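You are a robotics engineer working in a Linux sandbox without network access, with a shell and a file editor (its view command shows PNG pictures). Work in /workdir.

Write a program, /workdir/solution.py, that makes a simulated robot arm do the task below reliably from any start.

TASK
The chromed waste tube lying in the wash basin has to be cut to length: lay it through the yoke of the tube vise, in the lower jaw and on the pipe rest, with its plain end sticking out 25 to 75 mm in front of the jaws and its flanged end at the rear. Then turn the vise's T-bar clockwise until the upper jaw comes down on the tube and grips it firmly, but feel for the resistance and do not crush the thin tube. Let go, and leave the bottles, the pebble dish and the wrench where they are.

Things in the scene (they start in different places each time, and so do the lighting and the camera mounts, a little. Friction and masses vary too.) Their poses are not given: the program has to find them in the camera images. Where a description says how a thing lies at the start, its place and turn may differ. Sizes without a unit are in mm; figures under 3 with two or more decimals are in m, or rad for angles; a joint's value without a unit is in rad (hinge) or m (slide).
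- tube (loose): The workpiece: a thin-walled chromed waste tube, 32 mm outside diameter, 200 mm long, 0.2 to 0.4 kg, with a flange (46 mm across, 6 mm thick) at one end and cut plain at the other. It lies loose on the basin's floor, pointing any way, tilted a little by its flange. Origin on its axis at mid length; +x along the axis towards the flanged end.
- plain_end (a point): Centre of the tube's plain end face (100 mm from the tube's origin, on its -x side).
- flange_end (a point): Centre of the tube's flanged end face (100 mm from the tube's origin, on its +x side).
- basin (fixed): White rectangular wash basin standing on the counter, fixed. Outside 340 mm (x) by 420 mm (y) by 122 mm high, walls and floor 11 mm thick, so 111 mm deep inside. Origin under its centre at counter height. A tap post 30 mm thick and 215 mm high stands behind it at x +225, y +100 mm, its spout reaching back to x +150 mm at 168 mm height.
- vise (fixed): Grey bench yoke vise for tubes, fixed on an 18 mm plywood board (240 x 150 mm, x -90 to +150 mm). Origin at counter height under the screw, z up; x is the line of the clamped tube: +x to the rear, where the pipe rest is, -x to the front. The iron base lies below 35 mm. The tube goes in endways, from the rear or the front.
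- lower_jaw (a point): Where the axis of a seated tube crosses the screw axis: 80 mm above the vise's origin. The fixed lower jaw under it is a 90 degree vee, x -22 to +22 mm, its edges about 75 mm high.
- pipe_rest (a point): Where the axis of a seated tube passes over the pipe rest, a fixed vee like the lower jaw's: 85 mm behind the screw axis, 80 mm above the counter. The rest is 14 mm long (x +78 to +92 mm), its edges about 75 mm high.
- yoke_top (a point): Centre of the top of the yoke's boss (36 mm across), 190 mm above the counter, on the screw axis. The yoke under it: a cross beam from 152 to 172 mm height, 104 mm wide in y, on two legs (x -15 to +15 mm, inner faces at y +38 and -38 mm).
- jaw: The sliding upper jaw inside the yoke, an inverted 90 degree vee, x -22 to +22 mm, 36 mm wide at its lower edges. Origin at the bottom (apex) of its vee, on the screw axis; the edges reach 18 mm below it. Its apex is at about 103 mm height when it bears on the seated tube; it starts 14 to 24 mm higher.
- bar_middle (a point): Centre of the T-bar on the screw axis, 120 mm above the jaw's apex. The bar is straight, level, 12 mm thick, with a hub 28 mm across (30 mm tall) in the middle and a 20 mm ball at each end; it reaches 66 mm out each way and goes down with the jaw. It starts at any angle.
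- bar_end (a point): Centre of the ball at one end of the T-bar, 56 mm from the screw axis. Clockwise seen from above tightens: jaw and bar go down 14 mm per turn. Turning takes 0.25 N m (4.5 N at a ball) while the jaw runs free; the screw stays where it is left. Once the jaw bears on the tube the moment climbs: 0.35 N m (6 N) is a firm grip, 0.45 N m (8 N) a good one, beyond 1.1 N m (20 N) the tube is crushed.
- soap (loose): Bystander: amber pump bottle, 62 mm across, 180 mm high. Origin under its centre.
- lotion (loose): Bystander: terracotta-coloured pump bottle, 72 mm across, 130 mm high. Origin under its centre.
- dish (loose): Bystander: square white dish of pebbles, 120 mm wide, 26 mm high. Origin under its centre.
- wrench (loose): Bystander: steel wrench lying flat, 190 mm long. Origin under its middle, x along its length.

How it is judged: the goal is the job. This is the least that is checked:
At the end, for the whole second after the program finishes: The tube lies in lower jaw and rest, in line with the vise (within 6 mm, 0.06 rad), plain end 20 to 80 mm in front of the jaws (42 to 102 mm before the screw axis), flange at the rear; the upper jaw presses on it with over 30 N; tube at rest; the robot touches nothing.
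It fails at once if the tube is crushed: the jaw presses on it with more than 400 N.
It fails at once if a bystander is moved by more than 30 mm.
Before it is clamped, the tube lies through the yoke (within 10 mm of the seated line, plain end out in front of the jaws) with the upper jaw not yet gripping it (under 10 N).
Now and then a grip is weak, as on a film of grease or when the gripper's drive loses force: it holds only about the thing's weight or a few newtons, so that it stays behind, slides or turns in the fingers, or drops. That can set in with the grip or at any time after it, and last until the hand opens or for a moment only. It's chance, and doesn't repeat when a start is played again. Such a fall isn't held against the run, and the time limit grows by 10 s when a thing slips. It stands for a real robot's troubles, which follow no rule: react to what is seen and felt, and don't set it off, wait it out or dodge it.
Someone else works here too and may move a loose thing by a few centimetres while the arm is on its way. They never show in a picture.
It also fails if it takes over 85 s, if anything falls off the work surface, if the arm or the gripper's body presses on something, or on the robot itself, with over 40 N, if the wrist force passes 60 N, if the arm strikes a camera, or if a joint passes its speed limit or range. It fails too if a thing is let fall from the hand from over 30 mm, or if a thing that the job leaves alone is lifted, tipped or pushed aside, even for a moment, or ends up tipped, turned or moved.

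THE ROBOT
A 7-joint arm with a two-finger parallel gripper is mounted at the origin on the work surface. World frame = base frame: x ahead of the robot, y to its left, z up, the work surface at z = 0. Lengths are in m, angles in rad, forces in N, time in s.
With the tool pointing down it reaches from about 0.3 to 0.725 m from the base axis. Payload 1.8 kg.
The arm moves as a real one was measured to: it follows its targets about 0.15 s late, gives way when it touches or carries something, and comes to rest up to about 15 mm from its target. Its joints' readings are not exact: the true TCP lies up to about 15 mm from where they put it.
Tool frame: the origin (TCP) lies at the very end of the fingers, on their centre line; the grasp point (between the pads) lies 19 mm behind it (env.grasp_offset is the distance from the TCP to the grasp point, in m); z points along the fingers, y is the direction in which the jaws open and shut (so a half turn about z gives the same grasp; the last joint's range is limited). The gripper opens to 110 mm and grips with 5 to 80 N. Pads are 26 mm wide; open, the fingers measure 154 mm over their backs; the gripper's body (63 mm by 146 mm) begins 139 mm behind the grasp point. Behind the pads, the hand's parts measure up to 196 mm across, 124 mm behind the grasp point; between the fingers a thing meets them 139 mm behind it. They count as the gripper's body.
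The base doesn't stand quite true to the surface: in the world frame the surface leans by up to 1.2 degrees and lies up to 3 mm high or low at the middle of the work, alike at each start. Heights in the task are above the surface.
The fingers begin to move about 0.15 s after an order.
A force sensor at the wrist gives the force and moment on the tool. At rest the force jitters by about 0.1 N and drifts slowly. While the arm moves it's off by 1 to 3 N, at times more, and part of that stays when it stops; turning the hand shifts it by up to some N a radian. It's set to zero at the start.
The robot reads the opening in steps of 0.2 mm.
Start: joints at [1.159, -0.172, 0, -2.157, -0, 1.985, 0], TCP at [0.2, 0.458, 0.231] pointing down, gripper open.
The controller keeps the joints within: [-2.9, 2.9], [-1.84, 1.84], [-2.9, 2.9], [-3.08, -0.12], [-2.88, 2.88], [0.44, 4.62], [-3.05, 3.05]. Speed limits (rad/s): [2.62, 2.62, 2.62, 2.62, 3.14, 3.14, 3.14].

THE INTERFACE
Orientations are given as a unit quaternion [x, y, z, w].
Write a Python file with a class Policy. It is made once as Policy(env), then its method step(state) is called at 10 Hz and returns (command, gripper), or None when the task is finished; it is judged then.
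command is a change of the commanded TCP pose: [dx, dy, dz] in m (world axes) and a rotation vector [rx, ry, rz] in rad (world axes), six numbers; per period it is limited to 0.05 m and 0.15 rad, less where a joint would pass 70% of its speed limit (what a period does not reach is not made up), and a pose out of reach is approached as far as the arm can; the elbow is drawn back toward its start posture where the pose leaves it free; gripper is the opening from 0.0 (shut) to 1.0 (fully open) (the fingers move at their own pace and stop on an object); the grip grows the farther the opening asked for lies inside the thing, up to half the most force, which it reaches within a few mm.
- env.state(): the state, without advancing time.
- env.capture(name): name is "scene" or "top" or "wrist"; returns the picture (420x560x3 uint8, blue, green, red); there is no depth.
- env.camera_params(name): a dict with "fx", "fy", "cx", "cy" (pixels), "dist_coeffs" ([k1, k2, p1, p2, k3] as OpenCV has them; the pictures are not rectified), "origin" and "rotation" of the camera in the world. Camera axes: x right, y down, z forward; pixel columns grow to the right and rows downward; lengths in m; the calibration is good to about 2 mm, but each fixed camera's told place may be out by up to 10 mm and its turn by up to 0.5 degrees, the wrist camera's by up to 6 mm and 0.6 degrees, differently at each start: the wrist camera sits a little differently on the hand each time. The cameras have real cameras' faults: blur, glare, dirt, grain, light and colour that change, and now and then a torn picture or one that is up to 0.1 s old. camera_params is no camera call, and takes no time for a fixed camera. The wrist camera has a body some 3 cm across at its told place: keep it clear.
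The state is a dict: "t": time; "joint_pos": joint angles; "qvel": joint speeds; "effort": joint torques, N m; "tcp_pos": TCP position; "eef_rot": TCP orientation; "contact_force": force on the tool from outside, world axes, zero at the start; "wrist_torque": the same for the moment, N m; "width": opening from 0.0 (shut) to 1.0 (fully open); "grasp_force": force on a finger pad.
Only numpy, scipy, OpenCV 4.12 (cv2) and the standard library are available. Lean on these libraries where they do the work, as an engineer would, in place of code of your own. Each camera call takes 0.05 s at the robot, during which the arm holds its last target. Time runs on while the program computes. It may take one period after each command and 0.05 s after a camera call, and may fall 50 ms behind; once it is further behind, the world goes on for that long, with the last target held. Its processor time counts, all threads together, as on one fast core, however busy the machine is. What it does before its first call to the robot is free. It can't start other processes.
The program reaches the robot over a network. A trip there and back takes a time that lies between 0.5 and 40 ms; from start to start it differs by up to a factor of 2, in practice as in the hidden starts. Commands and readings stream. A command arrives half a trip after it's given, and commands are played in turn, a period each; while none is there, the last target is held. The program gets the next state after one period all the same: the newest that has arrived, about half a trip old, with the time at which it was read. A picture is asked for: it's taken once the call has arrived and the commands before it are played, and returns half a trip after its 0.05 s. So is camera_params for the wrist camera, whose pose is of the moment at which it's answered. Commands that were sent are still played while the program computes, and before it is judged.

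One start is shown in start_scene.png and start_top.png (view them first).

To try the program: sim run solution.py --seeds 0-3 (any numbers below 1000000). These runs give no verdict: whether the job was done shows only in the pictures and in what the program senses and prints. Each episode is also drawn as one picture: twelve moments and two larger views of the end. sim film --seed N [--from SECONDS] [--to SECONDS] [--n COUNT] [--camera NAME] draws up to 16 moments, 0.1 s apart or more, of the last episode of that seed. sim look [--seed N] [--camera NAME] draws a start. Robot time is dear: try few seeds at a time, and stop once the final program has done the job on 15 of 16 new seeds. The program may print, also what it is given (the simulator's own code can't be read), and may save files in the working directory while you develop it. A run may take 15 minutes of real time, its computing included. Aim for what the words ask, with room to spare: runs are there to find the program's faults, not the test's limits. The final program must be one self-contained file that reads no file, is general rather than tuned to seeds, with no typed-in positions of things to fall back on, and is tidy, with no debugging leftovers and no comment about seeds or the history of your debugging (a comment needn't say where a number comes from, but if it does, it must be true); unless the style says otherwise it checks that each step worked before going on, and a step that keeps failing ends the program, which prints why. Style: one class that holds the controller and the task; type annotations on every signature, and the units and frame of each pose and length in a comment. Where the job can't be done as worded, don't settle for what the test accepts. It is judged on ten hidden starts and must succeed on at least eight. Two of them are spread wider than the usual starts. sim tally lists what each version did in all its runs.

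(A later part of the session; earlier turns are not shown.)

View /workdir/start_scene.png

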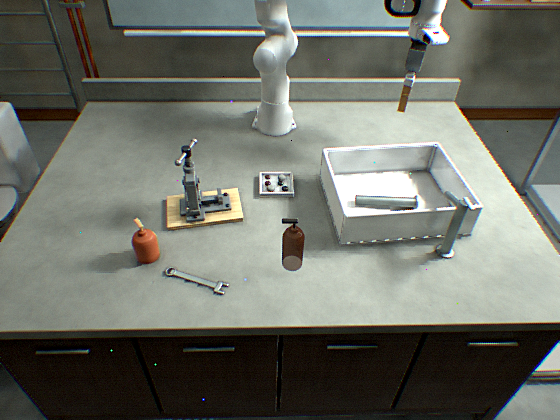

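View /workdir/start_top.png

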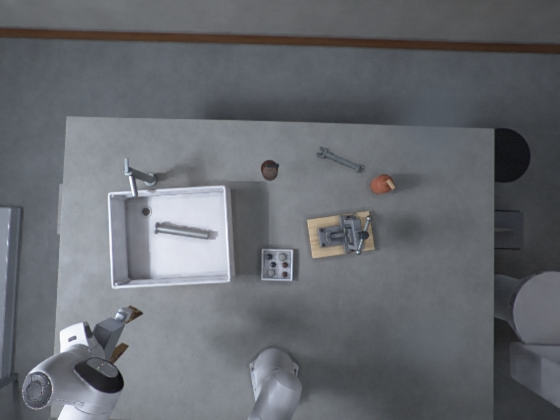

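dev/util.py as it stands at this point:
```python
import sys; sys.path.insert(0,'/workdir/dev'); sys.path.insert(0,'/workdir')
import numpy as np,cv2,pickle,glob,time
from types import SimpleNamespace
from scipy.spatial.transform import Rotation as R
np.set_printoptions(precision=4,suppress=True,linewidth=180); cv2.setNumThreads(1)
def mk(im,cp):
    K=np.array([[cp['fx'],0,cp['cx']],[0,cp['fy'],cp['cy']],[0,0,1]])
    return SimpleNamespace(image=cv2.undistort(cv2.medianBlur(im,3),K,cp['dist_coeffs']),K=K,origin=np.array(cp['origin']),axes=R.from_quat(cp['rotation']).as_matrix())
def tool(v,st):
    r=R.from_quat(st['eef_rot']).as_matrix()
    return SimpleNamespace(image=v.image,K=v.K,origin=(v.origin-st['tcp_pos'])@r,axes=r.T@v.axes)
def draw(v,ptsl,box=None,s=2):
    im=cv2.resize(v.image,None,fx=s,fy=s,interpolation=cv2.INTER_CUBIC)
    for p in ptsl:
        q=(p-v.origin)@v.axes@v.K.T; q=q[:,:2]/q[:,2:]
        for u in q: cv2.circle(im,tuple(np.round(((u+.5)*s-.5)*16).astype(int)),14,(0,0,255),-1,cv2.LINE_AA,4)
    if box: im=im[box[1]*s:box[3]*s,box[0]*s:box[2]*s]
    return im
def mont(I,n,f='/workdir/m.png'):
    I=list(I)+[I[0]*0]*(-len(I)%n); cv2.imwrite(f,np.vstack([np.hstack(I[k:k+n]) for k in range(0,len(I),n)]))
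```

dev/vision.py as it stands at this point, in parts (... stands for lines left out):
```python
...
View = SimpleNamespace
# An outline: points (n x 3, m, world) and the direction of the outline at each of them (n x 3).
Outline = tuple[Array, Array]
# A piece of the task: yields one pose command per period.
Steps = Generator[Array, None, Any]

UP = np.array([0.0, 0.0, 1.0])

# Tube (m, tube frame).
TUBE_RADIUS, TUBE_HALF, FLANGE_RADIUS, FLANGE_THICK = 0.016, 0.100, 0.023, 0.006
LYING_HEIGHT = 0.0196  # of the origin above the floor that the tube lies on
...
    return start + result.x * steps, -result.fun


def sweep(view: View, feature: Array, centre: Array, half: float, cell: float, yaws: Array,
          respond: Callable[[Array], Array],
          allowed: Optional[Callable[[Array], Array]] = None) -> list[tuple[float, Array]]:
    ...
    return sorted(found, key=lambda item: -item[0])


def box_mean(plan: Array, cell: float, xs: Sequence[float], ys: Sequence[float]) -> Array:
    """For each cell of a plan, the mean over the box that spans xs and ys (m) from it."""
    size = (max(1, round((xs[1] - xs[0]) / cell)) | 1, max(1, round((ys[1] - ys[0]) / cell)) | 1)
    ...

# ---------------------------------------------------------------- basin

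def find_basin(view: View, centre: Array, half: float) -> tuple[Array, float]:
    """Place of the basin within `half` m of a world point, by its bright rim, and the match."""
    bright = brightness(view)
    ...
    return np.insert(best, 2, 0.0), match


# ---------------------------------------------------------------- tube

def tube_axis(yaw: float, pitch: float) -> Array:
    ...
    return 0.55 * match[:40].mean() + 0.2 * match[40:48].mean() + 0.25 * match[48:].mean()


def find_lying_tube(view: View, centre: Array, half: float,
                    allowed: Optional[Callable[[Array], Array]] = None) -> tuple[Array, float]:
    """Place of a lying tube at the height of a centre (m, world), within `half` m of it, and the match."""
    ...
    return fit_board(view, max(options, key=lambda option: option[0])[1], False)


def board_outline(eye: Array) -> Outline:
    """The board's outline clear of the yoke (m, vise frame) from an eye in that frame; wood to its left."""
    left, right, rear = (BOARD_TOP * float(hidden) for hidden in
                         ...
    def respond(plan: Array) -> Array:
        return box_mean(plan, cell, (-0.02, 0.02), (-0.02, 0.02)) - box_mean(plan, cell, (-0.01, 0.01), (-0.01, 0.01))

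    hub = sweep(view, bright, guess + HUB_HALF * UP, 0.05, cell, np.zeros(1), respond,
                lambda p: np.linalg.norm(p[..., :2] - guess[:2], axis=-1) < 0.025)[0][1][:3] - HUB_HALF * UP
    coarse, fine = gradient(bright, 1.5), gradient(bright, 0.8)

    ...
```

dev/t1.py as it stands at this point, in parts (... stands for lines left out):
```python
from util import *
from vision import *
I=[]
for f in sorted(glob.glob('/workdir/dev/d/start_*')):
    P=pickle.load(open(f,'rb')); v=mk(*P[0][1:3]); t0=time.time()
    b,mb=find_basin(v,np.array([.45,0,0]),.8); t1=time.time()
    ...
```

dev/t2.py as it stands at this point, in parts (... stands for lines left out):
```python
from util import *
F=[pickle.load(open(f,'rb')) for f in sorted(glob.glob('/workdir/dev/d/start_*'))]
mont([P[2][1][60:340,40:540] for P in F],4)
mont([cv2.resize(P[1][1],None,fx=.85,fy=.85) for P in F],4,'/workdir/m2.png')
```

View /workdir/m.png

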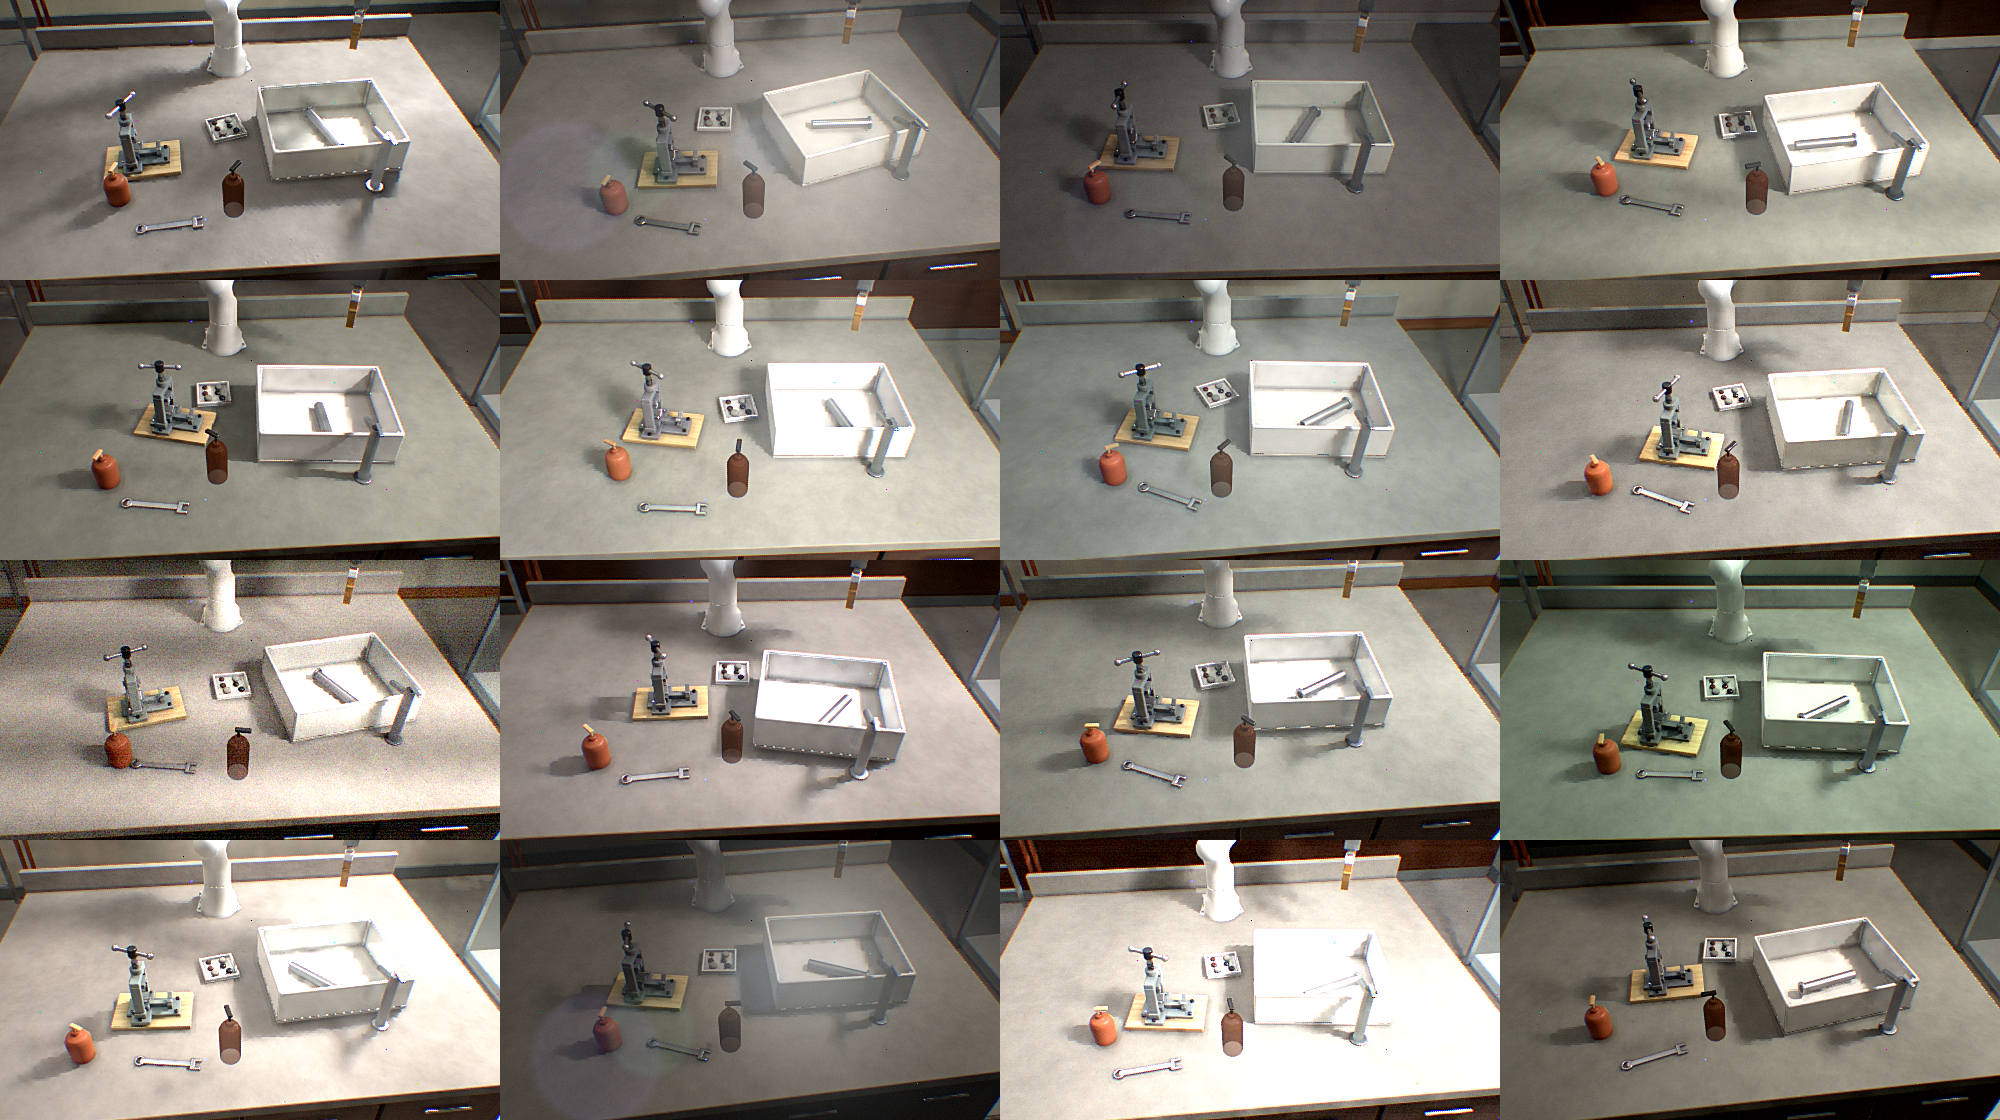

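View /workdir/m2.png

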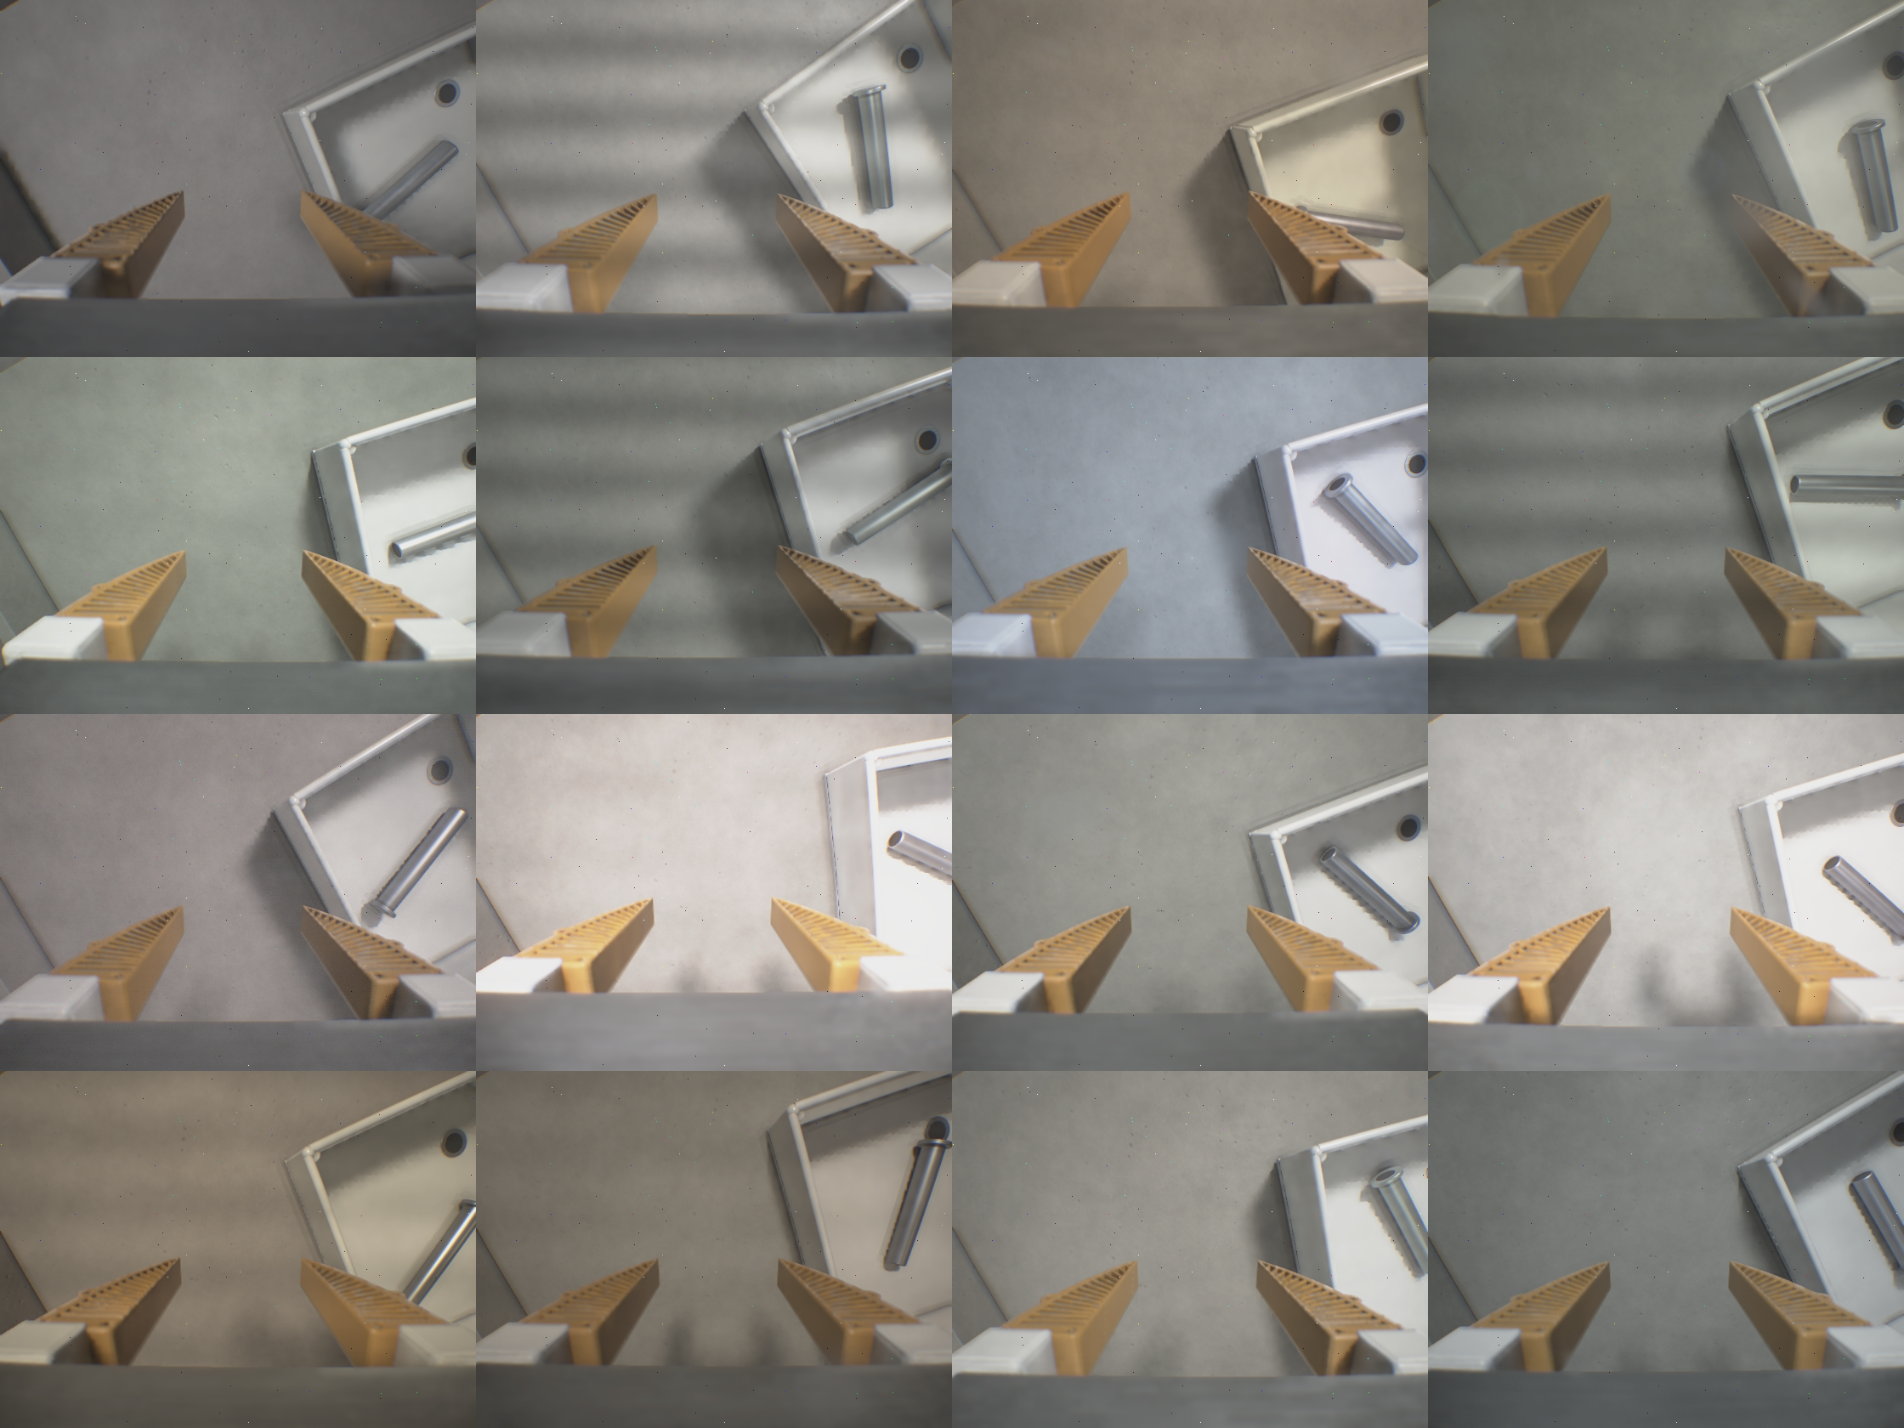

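```bash
cd /workdir; python3 - <<'E'
import re
s=open('dev/vision.py').read()
a=s.index('def sweep('); b=s.index('def box_mean(')
s=s[:a]+'''def sweep(sources: Sequence[tuple[View, Array]], centre: Array, half: float, cell: float, yaws: Array,
          respond: Callable[[Array], Array], allowed: Region) -> list[tuple[float, Array]]:
    """Best (score, place) for each yaw, best first, in a level square about a centre (m, world).

    Each view's feature image is resampled on that square, `half` m each way in cells of `cell` m,
    with the columns along the yaw. `respond` scores every cell; the views' scores are averaged.
    """
    n = round(half / cell)
    size = (2 * n + 1, 2 * n + 1)
    ticks = np.arange(-n, n + 1) * cell
    grid = np.dstack([*np.meshgrid(ticks, ticks), np.zeros(size)])
    mask = allowed(centre + grid).astype(np.uint8)
    found = []
    for yaw in yaws:
        place = np.append(centre, yaw)
        scores = np.zeros(size, np.float32)
        for view, feature in sources:
            plane = np.column_stack([turn_about_z(yaw)[:, :2] * cell, to_world(place, grid[0, 0]) - view.origin])
            scores += respond(cv2.warpPerspective(feature, view.K @ view.axes.T @ plane, size,
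                                                  flags=cv2.INTER_LINEAR | cv2.WARP_INVERSE_MAP,
                                                  borderMode=cv2.BORDER_REPLICATE))
        turned = cv2.warpAffine(mask, cv2.getRotationMatrix2D((n, n), np.degrees(yaw), 1.0), size)
        _, best, _, (column, row) = cv2.minMaxLoc(scores, turned)
        found.append((best / len(sources), np.append(to_world(place, grid[row, column]), yaw)))
    return sorted(found, key=lambda item: -item[0])


def within_reach(points: Array) -> Array:
    """Region ahead of the robot in which it can work."""
    distance = np.linalg.norm(points[..., :2], axis=-1)
    return (distance > 0.28) & (distance < 0.80) & (points[..., 0] > 0.1)


def around(centre: Array, radius: float) -> Region:
    """Region within a level distance (m) of a world point."""
    return lambda points: np.linalg.norm(points[..., :2] - centre[:2], axis=-1) < radius


def lengthwise(plan: Array, soft: float) -> Array:
    """Per cell, up to 1 on edges along a plan's rows, down to -1 on edges across them."""
    gx, gy = np.abs(gradient(plan, 0.5))
    return (gy - gx) / (gx + gy + soft)


'''+s[b:]
s=s.replace('''# A piece of the task''','''# A region: says which of some world points (m) lie in it.
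Region = Callable[[Array], Array]
# A piece of the task''')
s=s.replace('''UP = np.array([0.0, 0.0, 1.0])
''','''UP = np.array([0.0, 0.0, 1.0])
SEARCH_CENTRE, SEARCH_HALF = np.array([0.2, 0.0, 0.0]), 0.95  # m, world: covers the arm's reach
''')
a=s.index('def find_basin('); b=s.index('# ---------------------------------------------------------------- tube')
s=s[:a]+'''def find_basin(views: Sequence[View]) -> tuple[Array, float]:
    """Place of the basin by its rim in the fixed cameras, and the match (up to 1)."""
    sources = [(view, cv2.GaussianBlur(brightness(view), (0, 0), 1.0)) for view in views]
    cell = 0.009
    a, b = BASIN_HALF - BASIN_WALL / 2

    def respond(plan: Array) -> Array:
        edges = lengthwise(plan, 0.03)
        sides = [box_mean(edges, cell, (-a, a), (y - 0.012, y + 0.012)) for y in (-b, b)]
        sides += [-box_mean(edges, cell, (x - 0.012, x + 0.012), (-b, b)) for x in (-a, a)]
        return np.mean(sides, axis=0) + np.min(sides, axis=0)

    rough = sweep(sources, SEARCH_CENTRE + BASIN_HEIGHT * UP, SEARCH_HALF, cell,
                  np.arange(-np.pi / 2, np.pi / 2, 0.06), respond, within_reach)[0][1]
    corners = np.array([(1, 1, 0), (-1, 1, 0), (-1, -1, 0), (1, -1, 0)])
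    points, directions = join(segment(corners[i - 1] * (x, y, 0), corners[i] * (x, y, 0), 10)
                              for x, y in (BASIN_HALF, BASIN_HALF - BASIN_WALL) for i in range(4))
    slopes = [gradient(feature, 0.5) for _, feature in sources]

    def score(p: Array) -> float:
        outline = to_world(np.insert(p, 2, BASIN_HEIGHT), points), directions @ turn_about_z(p[2]).T
        return np.mean([edge_match(view, slope, outline, 0.015) for view, slope in zip(views, slopes)])

    best, match = maximise(score, rough[[0, 1, 3]], [0.006, 0.006, 0.03])
    return np.insert(best, 2, 0.0), match


def inside_basin(basin: Array, margin: float) -> Region:
    """Region inside the basin at a place, more than a margin (m) from its walls."""
    return lambda points: (np.abs(to_local(basin, points)[..., :2]) < BASIN_HALF - BASIN_WALL - margin).all(-1)


'''+s[b:]
a=s.index('def find_lying_tube('); b=s.index('def board_outline(')
s=s[:a]+'''def find_lying_tube(view: View, centre: Array, half: float, allowed: Region) -> tuple[Array, float]:
    """Place of a lying tube at about the height of a centre (m, world), within `half` m, and the match."""
    bright = brightness(view)
    pixel = (view.origin[2] - centre[2]) / view.K[0, 0]  # m
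    cell = max(0.0025, pixel)
    r, h = TUBE_RADIUS, TUBE_HALF

    def respond(plan: Array) -> Array:
        edges = lengthwise(plan, 0.04)
        left, right = (box_mean(edges, cell, (-h, h), (y, y)) for y in (-r, r))
        ends = sum(box_mean(edges, cell, (x - 0.004, x + 0.004), (-r, r)) for x in (-h, h))
        beyond = sum(box_mean(edges, cell, (x - 0.01, x + 0.01), (-r, r)) for x in (-h - 0.02, h + 0.02))
        body = box_mean(edges, cell, (-h, h), (-r, r))
        return np.minimum(left, right) + body - 0.4 * ends - 0.3 * np.maximum(beyond, 0)

    smooth = cv2.GaussianBlur(bright, (0, 0), 0.4 * cell / pixel)
    rough = sweep([(view, smooth)], centre, half + 0.13, cell, np.arange(0, np.pi, 0.07), respond, allowed)[0][1]
    slopes = gradient(bright, 0.9)
    ray = (view.origin - rough[:3]) / (view.origin[2] - rough[2])

    def placed(p: Array) -> Array:
        return np.append(to_world(rough, [p[0], p[1], 0.0]) + p[2] * ray, wrap(p[3]))

    def score(p: Array) -> float:
        place = placed(p)
        return tube_match(view, slopes, place[:3], tube_axis(place[3], LYING_PITCH)) - (p[2] / 0.09) ** 2

    fits = []
    for yaw in (rough[3], rough[3] + np.pi):
        starts = [np.array([x, y, 0.0, yaw]) for x in np.linspace(-0.012, 0.012, 7)
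                  for y in np.linspace(-0.008, 0.008, 9)]
        starts.sort(key=score, reverse=True)
        fits += [maximise(score, start, [0.003, 0.0015, 0.01, 0.025]) for start in starts[:2]]
    best, match = max(fits, key=lambda fit: fit[1])
    find_lying_tube.dbg = [round(f[1], 2) for f in fits]
    return placed(best), match


# ---------------------------------------------------------------- vise

def find_vise(views: Sequence[View]) -> tuple[Array, float]:
    """Rough place of the vise by its plywood board in the fixed cameras, and the match (up to 1)."""
    sources = [(view, np.clip(yellowness(view) / 0.15, 0, 1)) for view in views]
    a, b, rim, cell = (BOARD_REAR - BOARD_FRONT) / 2, BOARD_HALF, 0.025, 0.008

    def respond(plan: Array) -> Array:
        board = box_mean(plan, cell, (-a, a), (-b, b))
        return 2 * board - 1.6 * box_mean(plan, cell, (-a - rim, a + rim), (-b - rim, b + rim))

    middle = sweep(sources, SEARCH_CENTRE + BOARD_TOP * UP, SEARCH_HALF, cell, np.arange(0, np.pi, 0.1),
                   respond, within_reach)[0][1]
    # Along its edges the board is bare behind the yoke, and covered by the yoke's foot in front.
    bare = join(segment((0.045, y, BOARD_TOP), (0.14, y, BOARD_TOP), 8) for y in (-0.055, 0.055))[0]
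    covered = join(segment((x, -0.06, 0.03), (x, 0.06, 0.03), 8) for x in (-0.015, 0.015))[0]

    def wood_at(place: Array, points: Array) -> float:
        return np.mean([map_coordinates(wood, project(view, to_world(place, points)).T[::-1], order=1)
                        for view, wood in sources])

    places = [np.append(middle[:3] - (BOARD_FRONT + a) * heading(yaw) - BOARD_TOP * UP, wrap(yaw))
              for yaw in (middle[3], middle[3] + np.pi)]
    find_vise.dbg = [round(float(wood_at(place, bare) - wood_at(place, covered)), 2) for place in places]
    rough = max(places, key=lambda place: wood_at(place, bare) - wood_at(place, covered))
    return max((fit_board(view, rough, False) for view in views), key=lambda fit: fit[1])


'''+s[b:]
s=s.replace('''sweep(view, bright, guess + HUB_HALF * UP, 0.05, cell, np.zeros(1), respond,
                lambda p: np.linalg.norm(p[..., :2] - guess[:2], axis=-1) < 0.025)''','''sweep([(view, bright)], guess + HUB_HALF * UP, 0.05, cell, np.zeros(1), respond,
                around(guess, 0.025))''')
open('dev/vision.py','w').write(s)
E
cat > dev/t1.py <<'E'
from util import *
from vision import *
I=[];J=[]
for f in sorted(glob.glob('/workdir/dev/d/start_*')):
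    P=pickle.load(open(f,'rb')); v=mk(*P[0][1:3]);v2=mk(*P[2][1:3]); t0=time.time()
    b,mb=find_basin([v,v2]); t1=time.time()
    vi,mv=find_vise([v,v2]); t2=time.time()
    tv=tool(mk(*P[1][1:3]),P[1][3]);sh,mf=fit_fingers(tv,.11)
    print(b,'%.2f'%mb,vi,'%.2f'%mv,find_vise.dbg,np.round(np.diff([t0,t1,t2]),2),sh,'%.2f'%mf)
    a,c=BASIN_HALF
    I.append(draw(v,[to_world(b,[[a,c,.122],[a,-c,.122],[-a,c,.122],[-a,-c,.122]]),to_world(vi,board_outline(to_local(vi,v.origin))[0])[::3]],(100,150,400,310)))
    J.append(draw(tv,[sh+np.array([[x,y,z] for x in(-.013,.013) for y in(-.055,.055) for z in(0,-.02,-.04)])],(180,205,390,300),3))
mont(I,3);mont(J,3,'/workdir/m2.png')
log,pics=pickle.load(open('/workdir/dev/d/survey_0.pk','rb'))
W=[p for p in pics if p[0]=='wrist']
vi,_=find_vise([mk(*p[1:3]) for p in pics[:2]]);print(vi)
sh,mf=fit_fingers(tool(mk(*W[0][1:3]),W[0][3]),.11);print(sh)
for i in (3,4,5,7,8,9,10):
    v=mk(*W[i][1:3]); v.origin-=R.from_quat(W[i][3]['eef_rot']).apply(sh); p,m=fit_board(v,vi,True); print(i,p,m)
    if i==4: print(find_bar(v,p[:3]+[0,0,.242]))
E
python3 dev/t1.py
```

View /workdir/m.png

View /workdir/m2.png

```text
[0.4697 0.3068 0.     0.0444] 0.53 [ 0.6237 -0.2376  0.     -1.4724] 0.37 [0.09, 0.13] [0.18 0.1 ] [-0.0005  0.0011  0.0022] 0.22
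[0.4881 0.3578 0.     0.2417] 0.56 [ 0.528  -0.1113  0.     -0.1111] 0.39 [-0.08, 0.02] [0.17 0.1 ] [-0.0023 -0.0009 -0.0036] 0.21
[ 0.443   0.2694  0.     -0.0281] 0.60 [ 0.5823 -0.2736  0.      3.0585] 0.25 [-0.03, -0.06] [0.17 0.1 ] [-0.0013 -0.0042 -0.0011] 0.24
[0.5271 0.3445 0.     0.1152] 0.52 [ 0.4924 -0.27    0.      1.3371] 0.62 [0.81, 0.02] [0.17 0.09] [-0.0026  0.0005 -0.0032] 0.14
[ 0.5032  0.293   0.     -0.0838] 0.42 [ 0.459  -0.2191  0.      1.3152] 0.64 [0.62, 0.27] [0.17 0.09] [-0.0036  0.0022  0.0026] 0.21
[ 0.4823  0.3247  0.     -0.0265] 0.57 [ 0.4507 -0.147   0.     -0.1797] 0.28 [-0.26, -0.07] [0.17 0.1 ] [ 0.0028 -0.0009 -0.0045] 0.25
[ 0.4864  0.2958  0.     -0.1101] 0.63 [ 0.4974 -0.248   0.      1.322 ] 0.61 [0.93, 0.06] [0.17 0.09] [ 0.0013 -0.0058 -0.005 ] 0.25
[0.5217 0.363  0.     0.014 ] 0.56 [ 0.5788 -0.1713  0.      1.3263] 0.49 [0.71, 0.19] [0.16 0.09] [ 0.0002 -0.0035  0.0009] 0.17
[0.4795 0.3637 0.     0.1642] 0.57 [ 0.5258 -0.2964  0.      1.7771] 0.60 [0.83, 0.21] [0.16 0.08] [-0.0012  0.001  -0.0016] 0.20
[ 0.5596  0.3013  0.     -0.1961] 0.60 [ 0.4791 -0.2235  0.      1.5648] 0.63 [0.93, 0.15] [0.16 0.09] [ 0.0061 -0.0048  0.0021] 0.22
[ 0.4855  0.2799  0.     -0.0288] 0.61 [ 0.5604 -0.2486  0.      1.368 ] 0.57 [0.91, -0.02] [0.16 0.08] [-0.0021 -0.0041  0.0033] 0.21
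[ 0.5015  0.3002  0.     -0.0887] 0.67 [ 0.576  -0.246   0.      1.3474] 0.71 [0.77, 0.04] [0.16 0.08] [-0.0008  0.0009 -0.0047] 0.20
[0.4953 0.3371 0.     0.049 ] 0.48 [ 0.5694 -0.2622  0.      1.4951] 0.42 [-0.18, -0.06] [0.16 0.09] [ 0.0042 -0.0006 -0.004 ] 0.19
[ 0.4896  0.3679  0.     -0.0502] 0.57 [ 0.4527 -0.1886  0.     -0.198 ] 0.22 [-0.09, 0.0] [0.16 0.09] [ 0.003   0.0007 -0.0014] 0.16
[ 0.5137  0.2907  0.     -0.1146] 0.41 [ 0.7073 -0.3202  0.      3.5304] 0.45 [0.09, 0.03] [0.18 0.1 ] [ 0.0013  0.0033 -0.003 ] 0.24
[0.5534 0.3343 0.     0.15  ] 0.60 [ 0.4794 -0.2305  0.      1.5607] 0.67 [0.83, 0.13] [0.17 0.09] [ 0.0011 -0.0001 -0.0023] 0.20
[ 0.5329 -0.3092  0.      1.6234]
[ 0.0013 -0.0003 -0.0021]
3 [ 0.5274 -0.317   0.011   1.5864] 0.453640805501501
4 [ 0.5305 -0.3155  0.0092  1.5912] 0.456271218573941
(array([ 0.5314, -0.3127,  0.253 ,  2.7992]), np.float64(0.541637415380646))
5 [ 0.5292 -0.3193  0.0077  1.592 ] 0.3796488062116458
7 [ 0.5261 -0.3146  0.0134  1.5842] 0.4381470097408885
8 [ 0.5313 -0.3144  0.008   1.5937] 0.4837215793637562
9 [ 0.5291 -0.3122  0.011   1.5885] 0.24988437292907145
10 [ 0.5348 -0.3078  0.0121  1.5962] 0.43813351981174814
```

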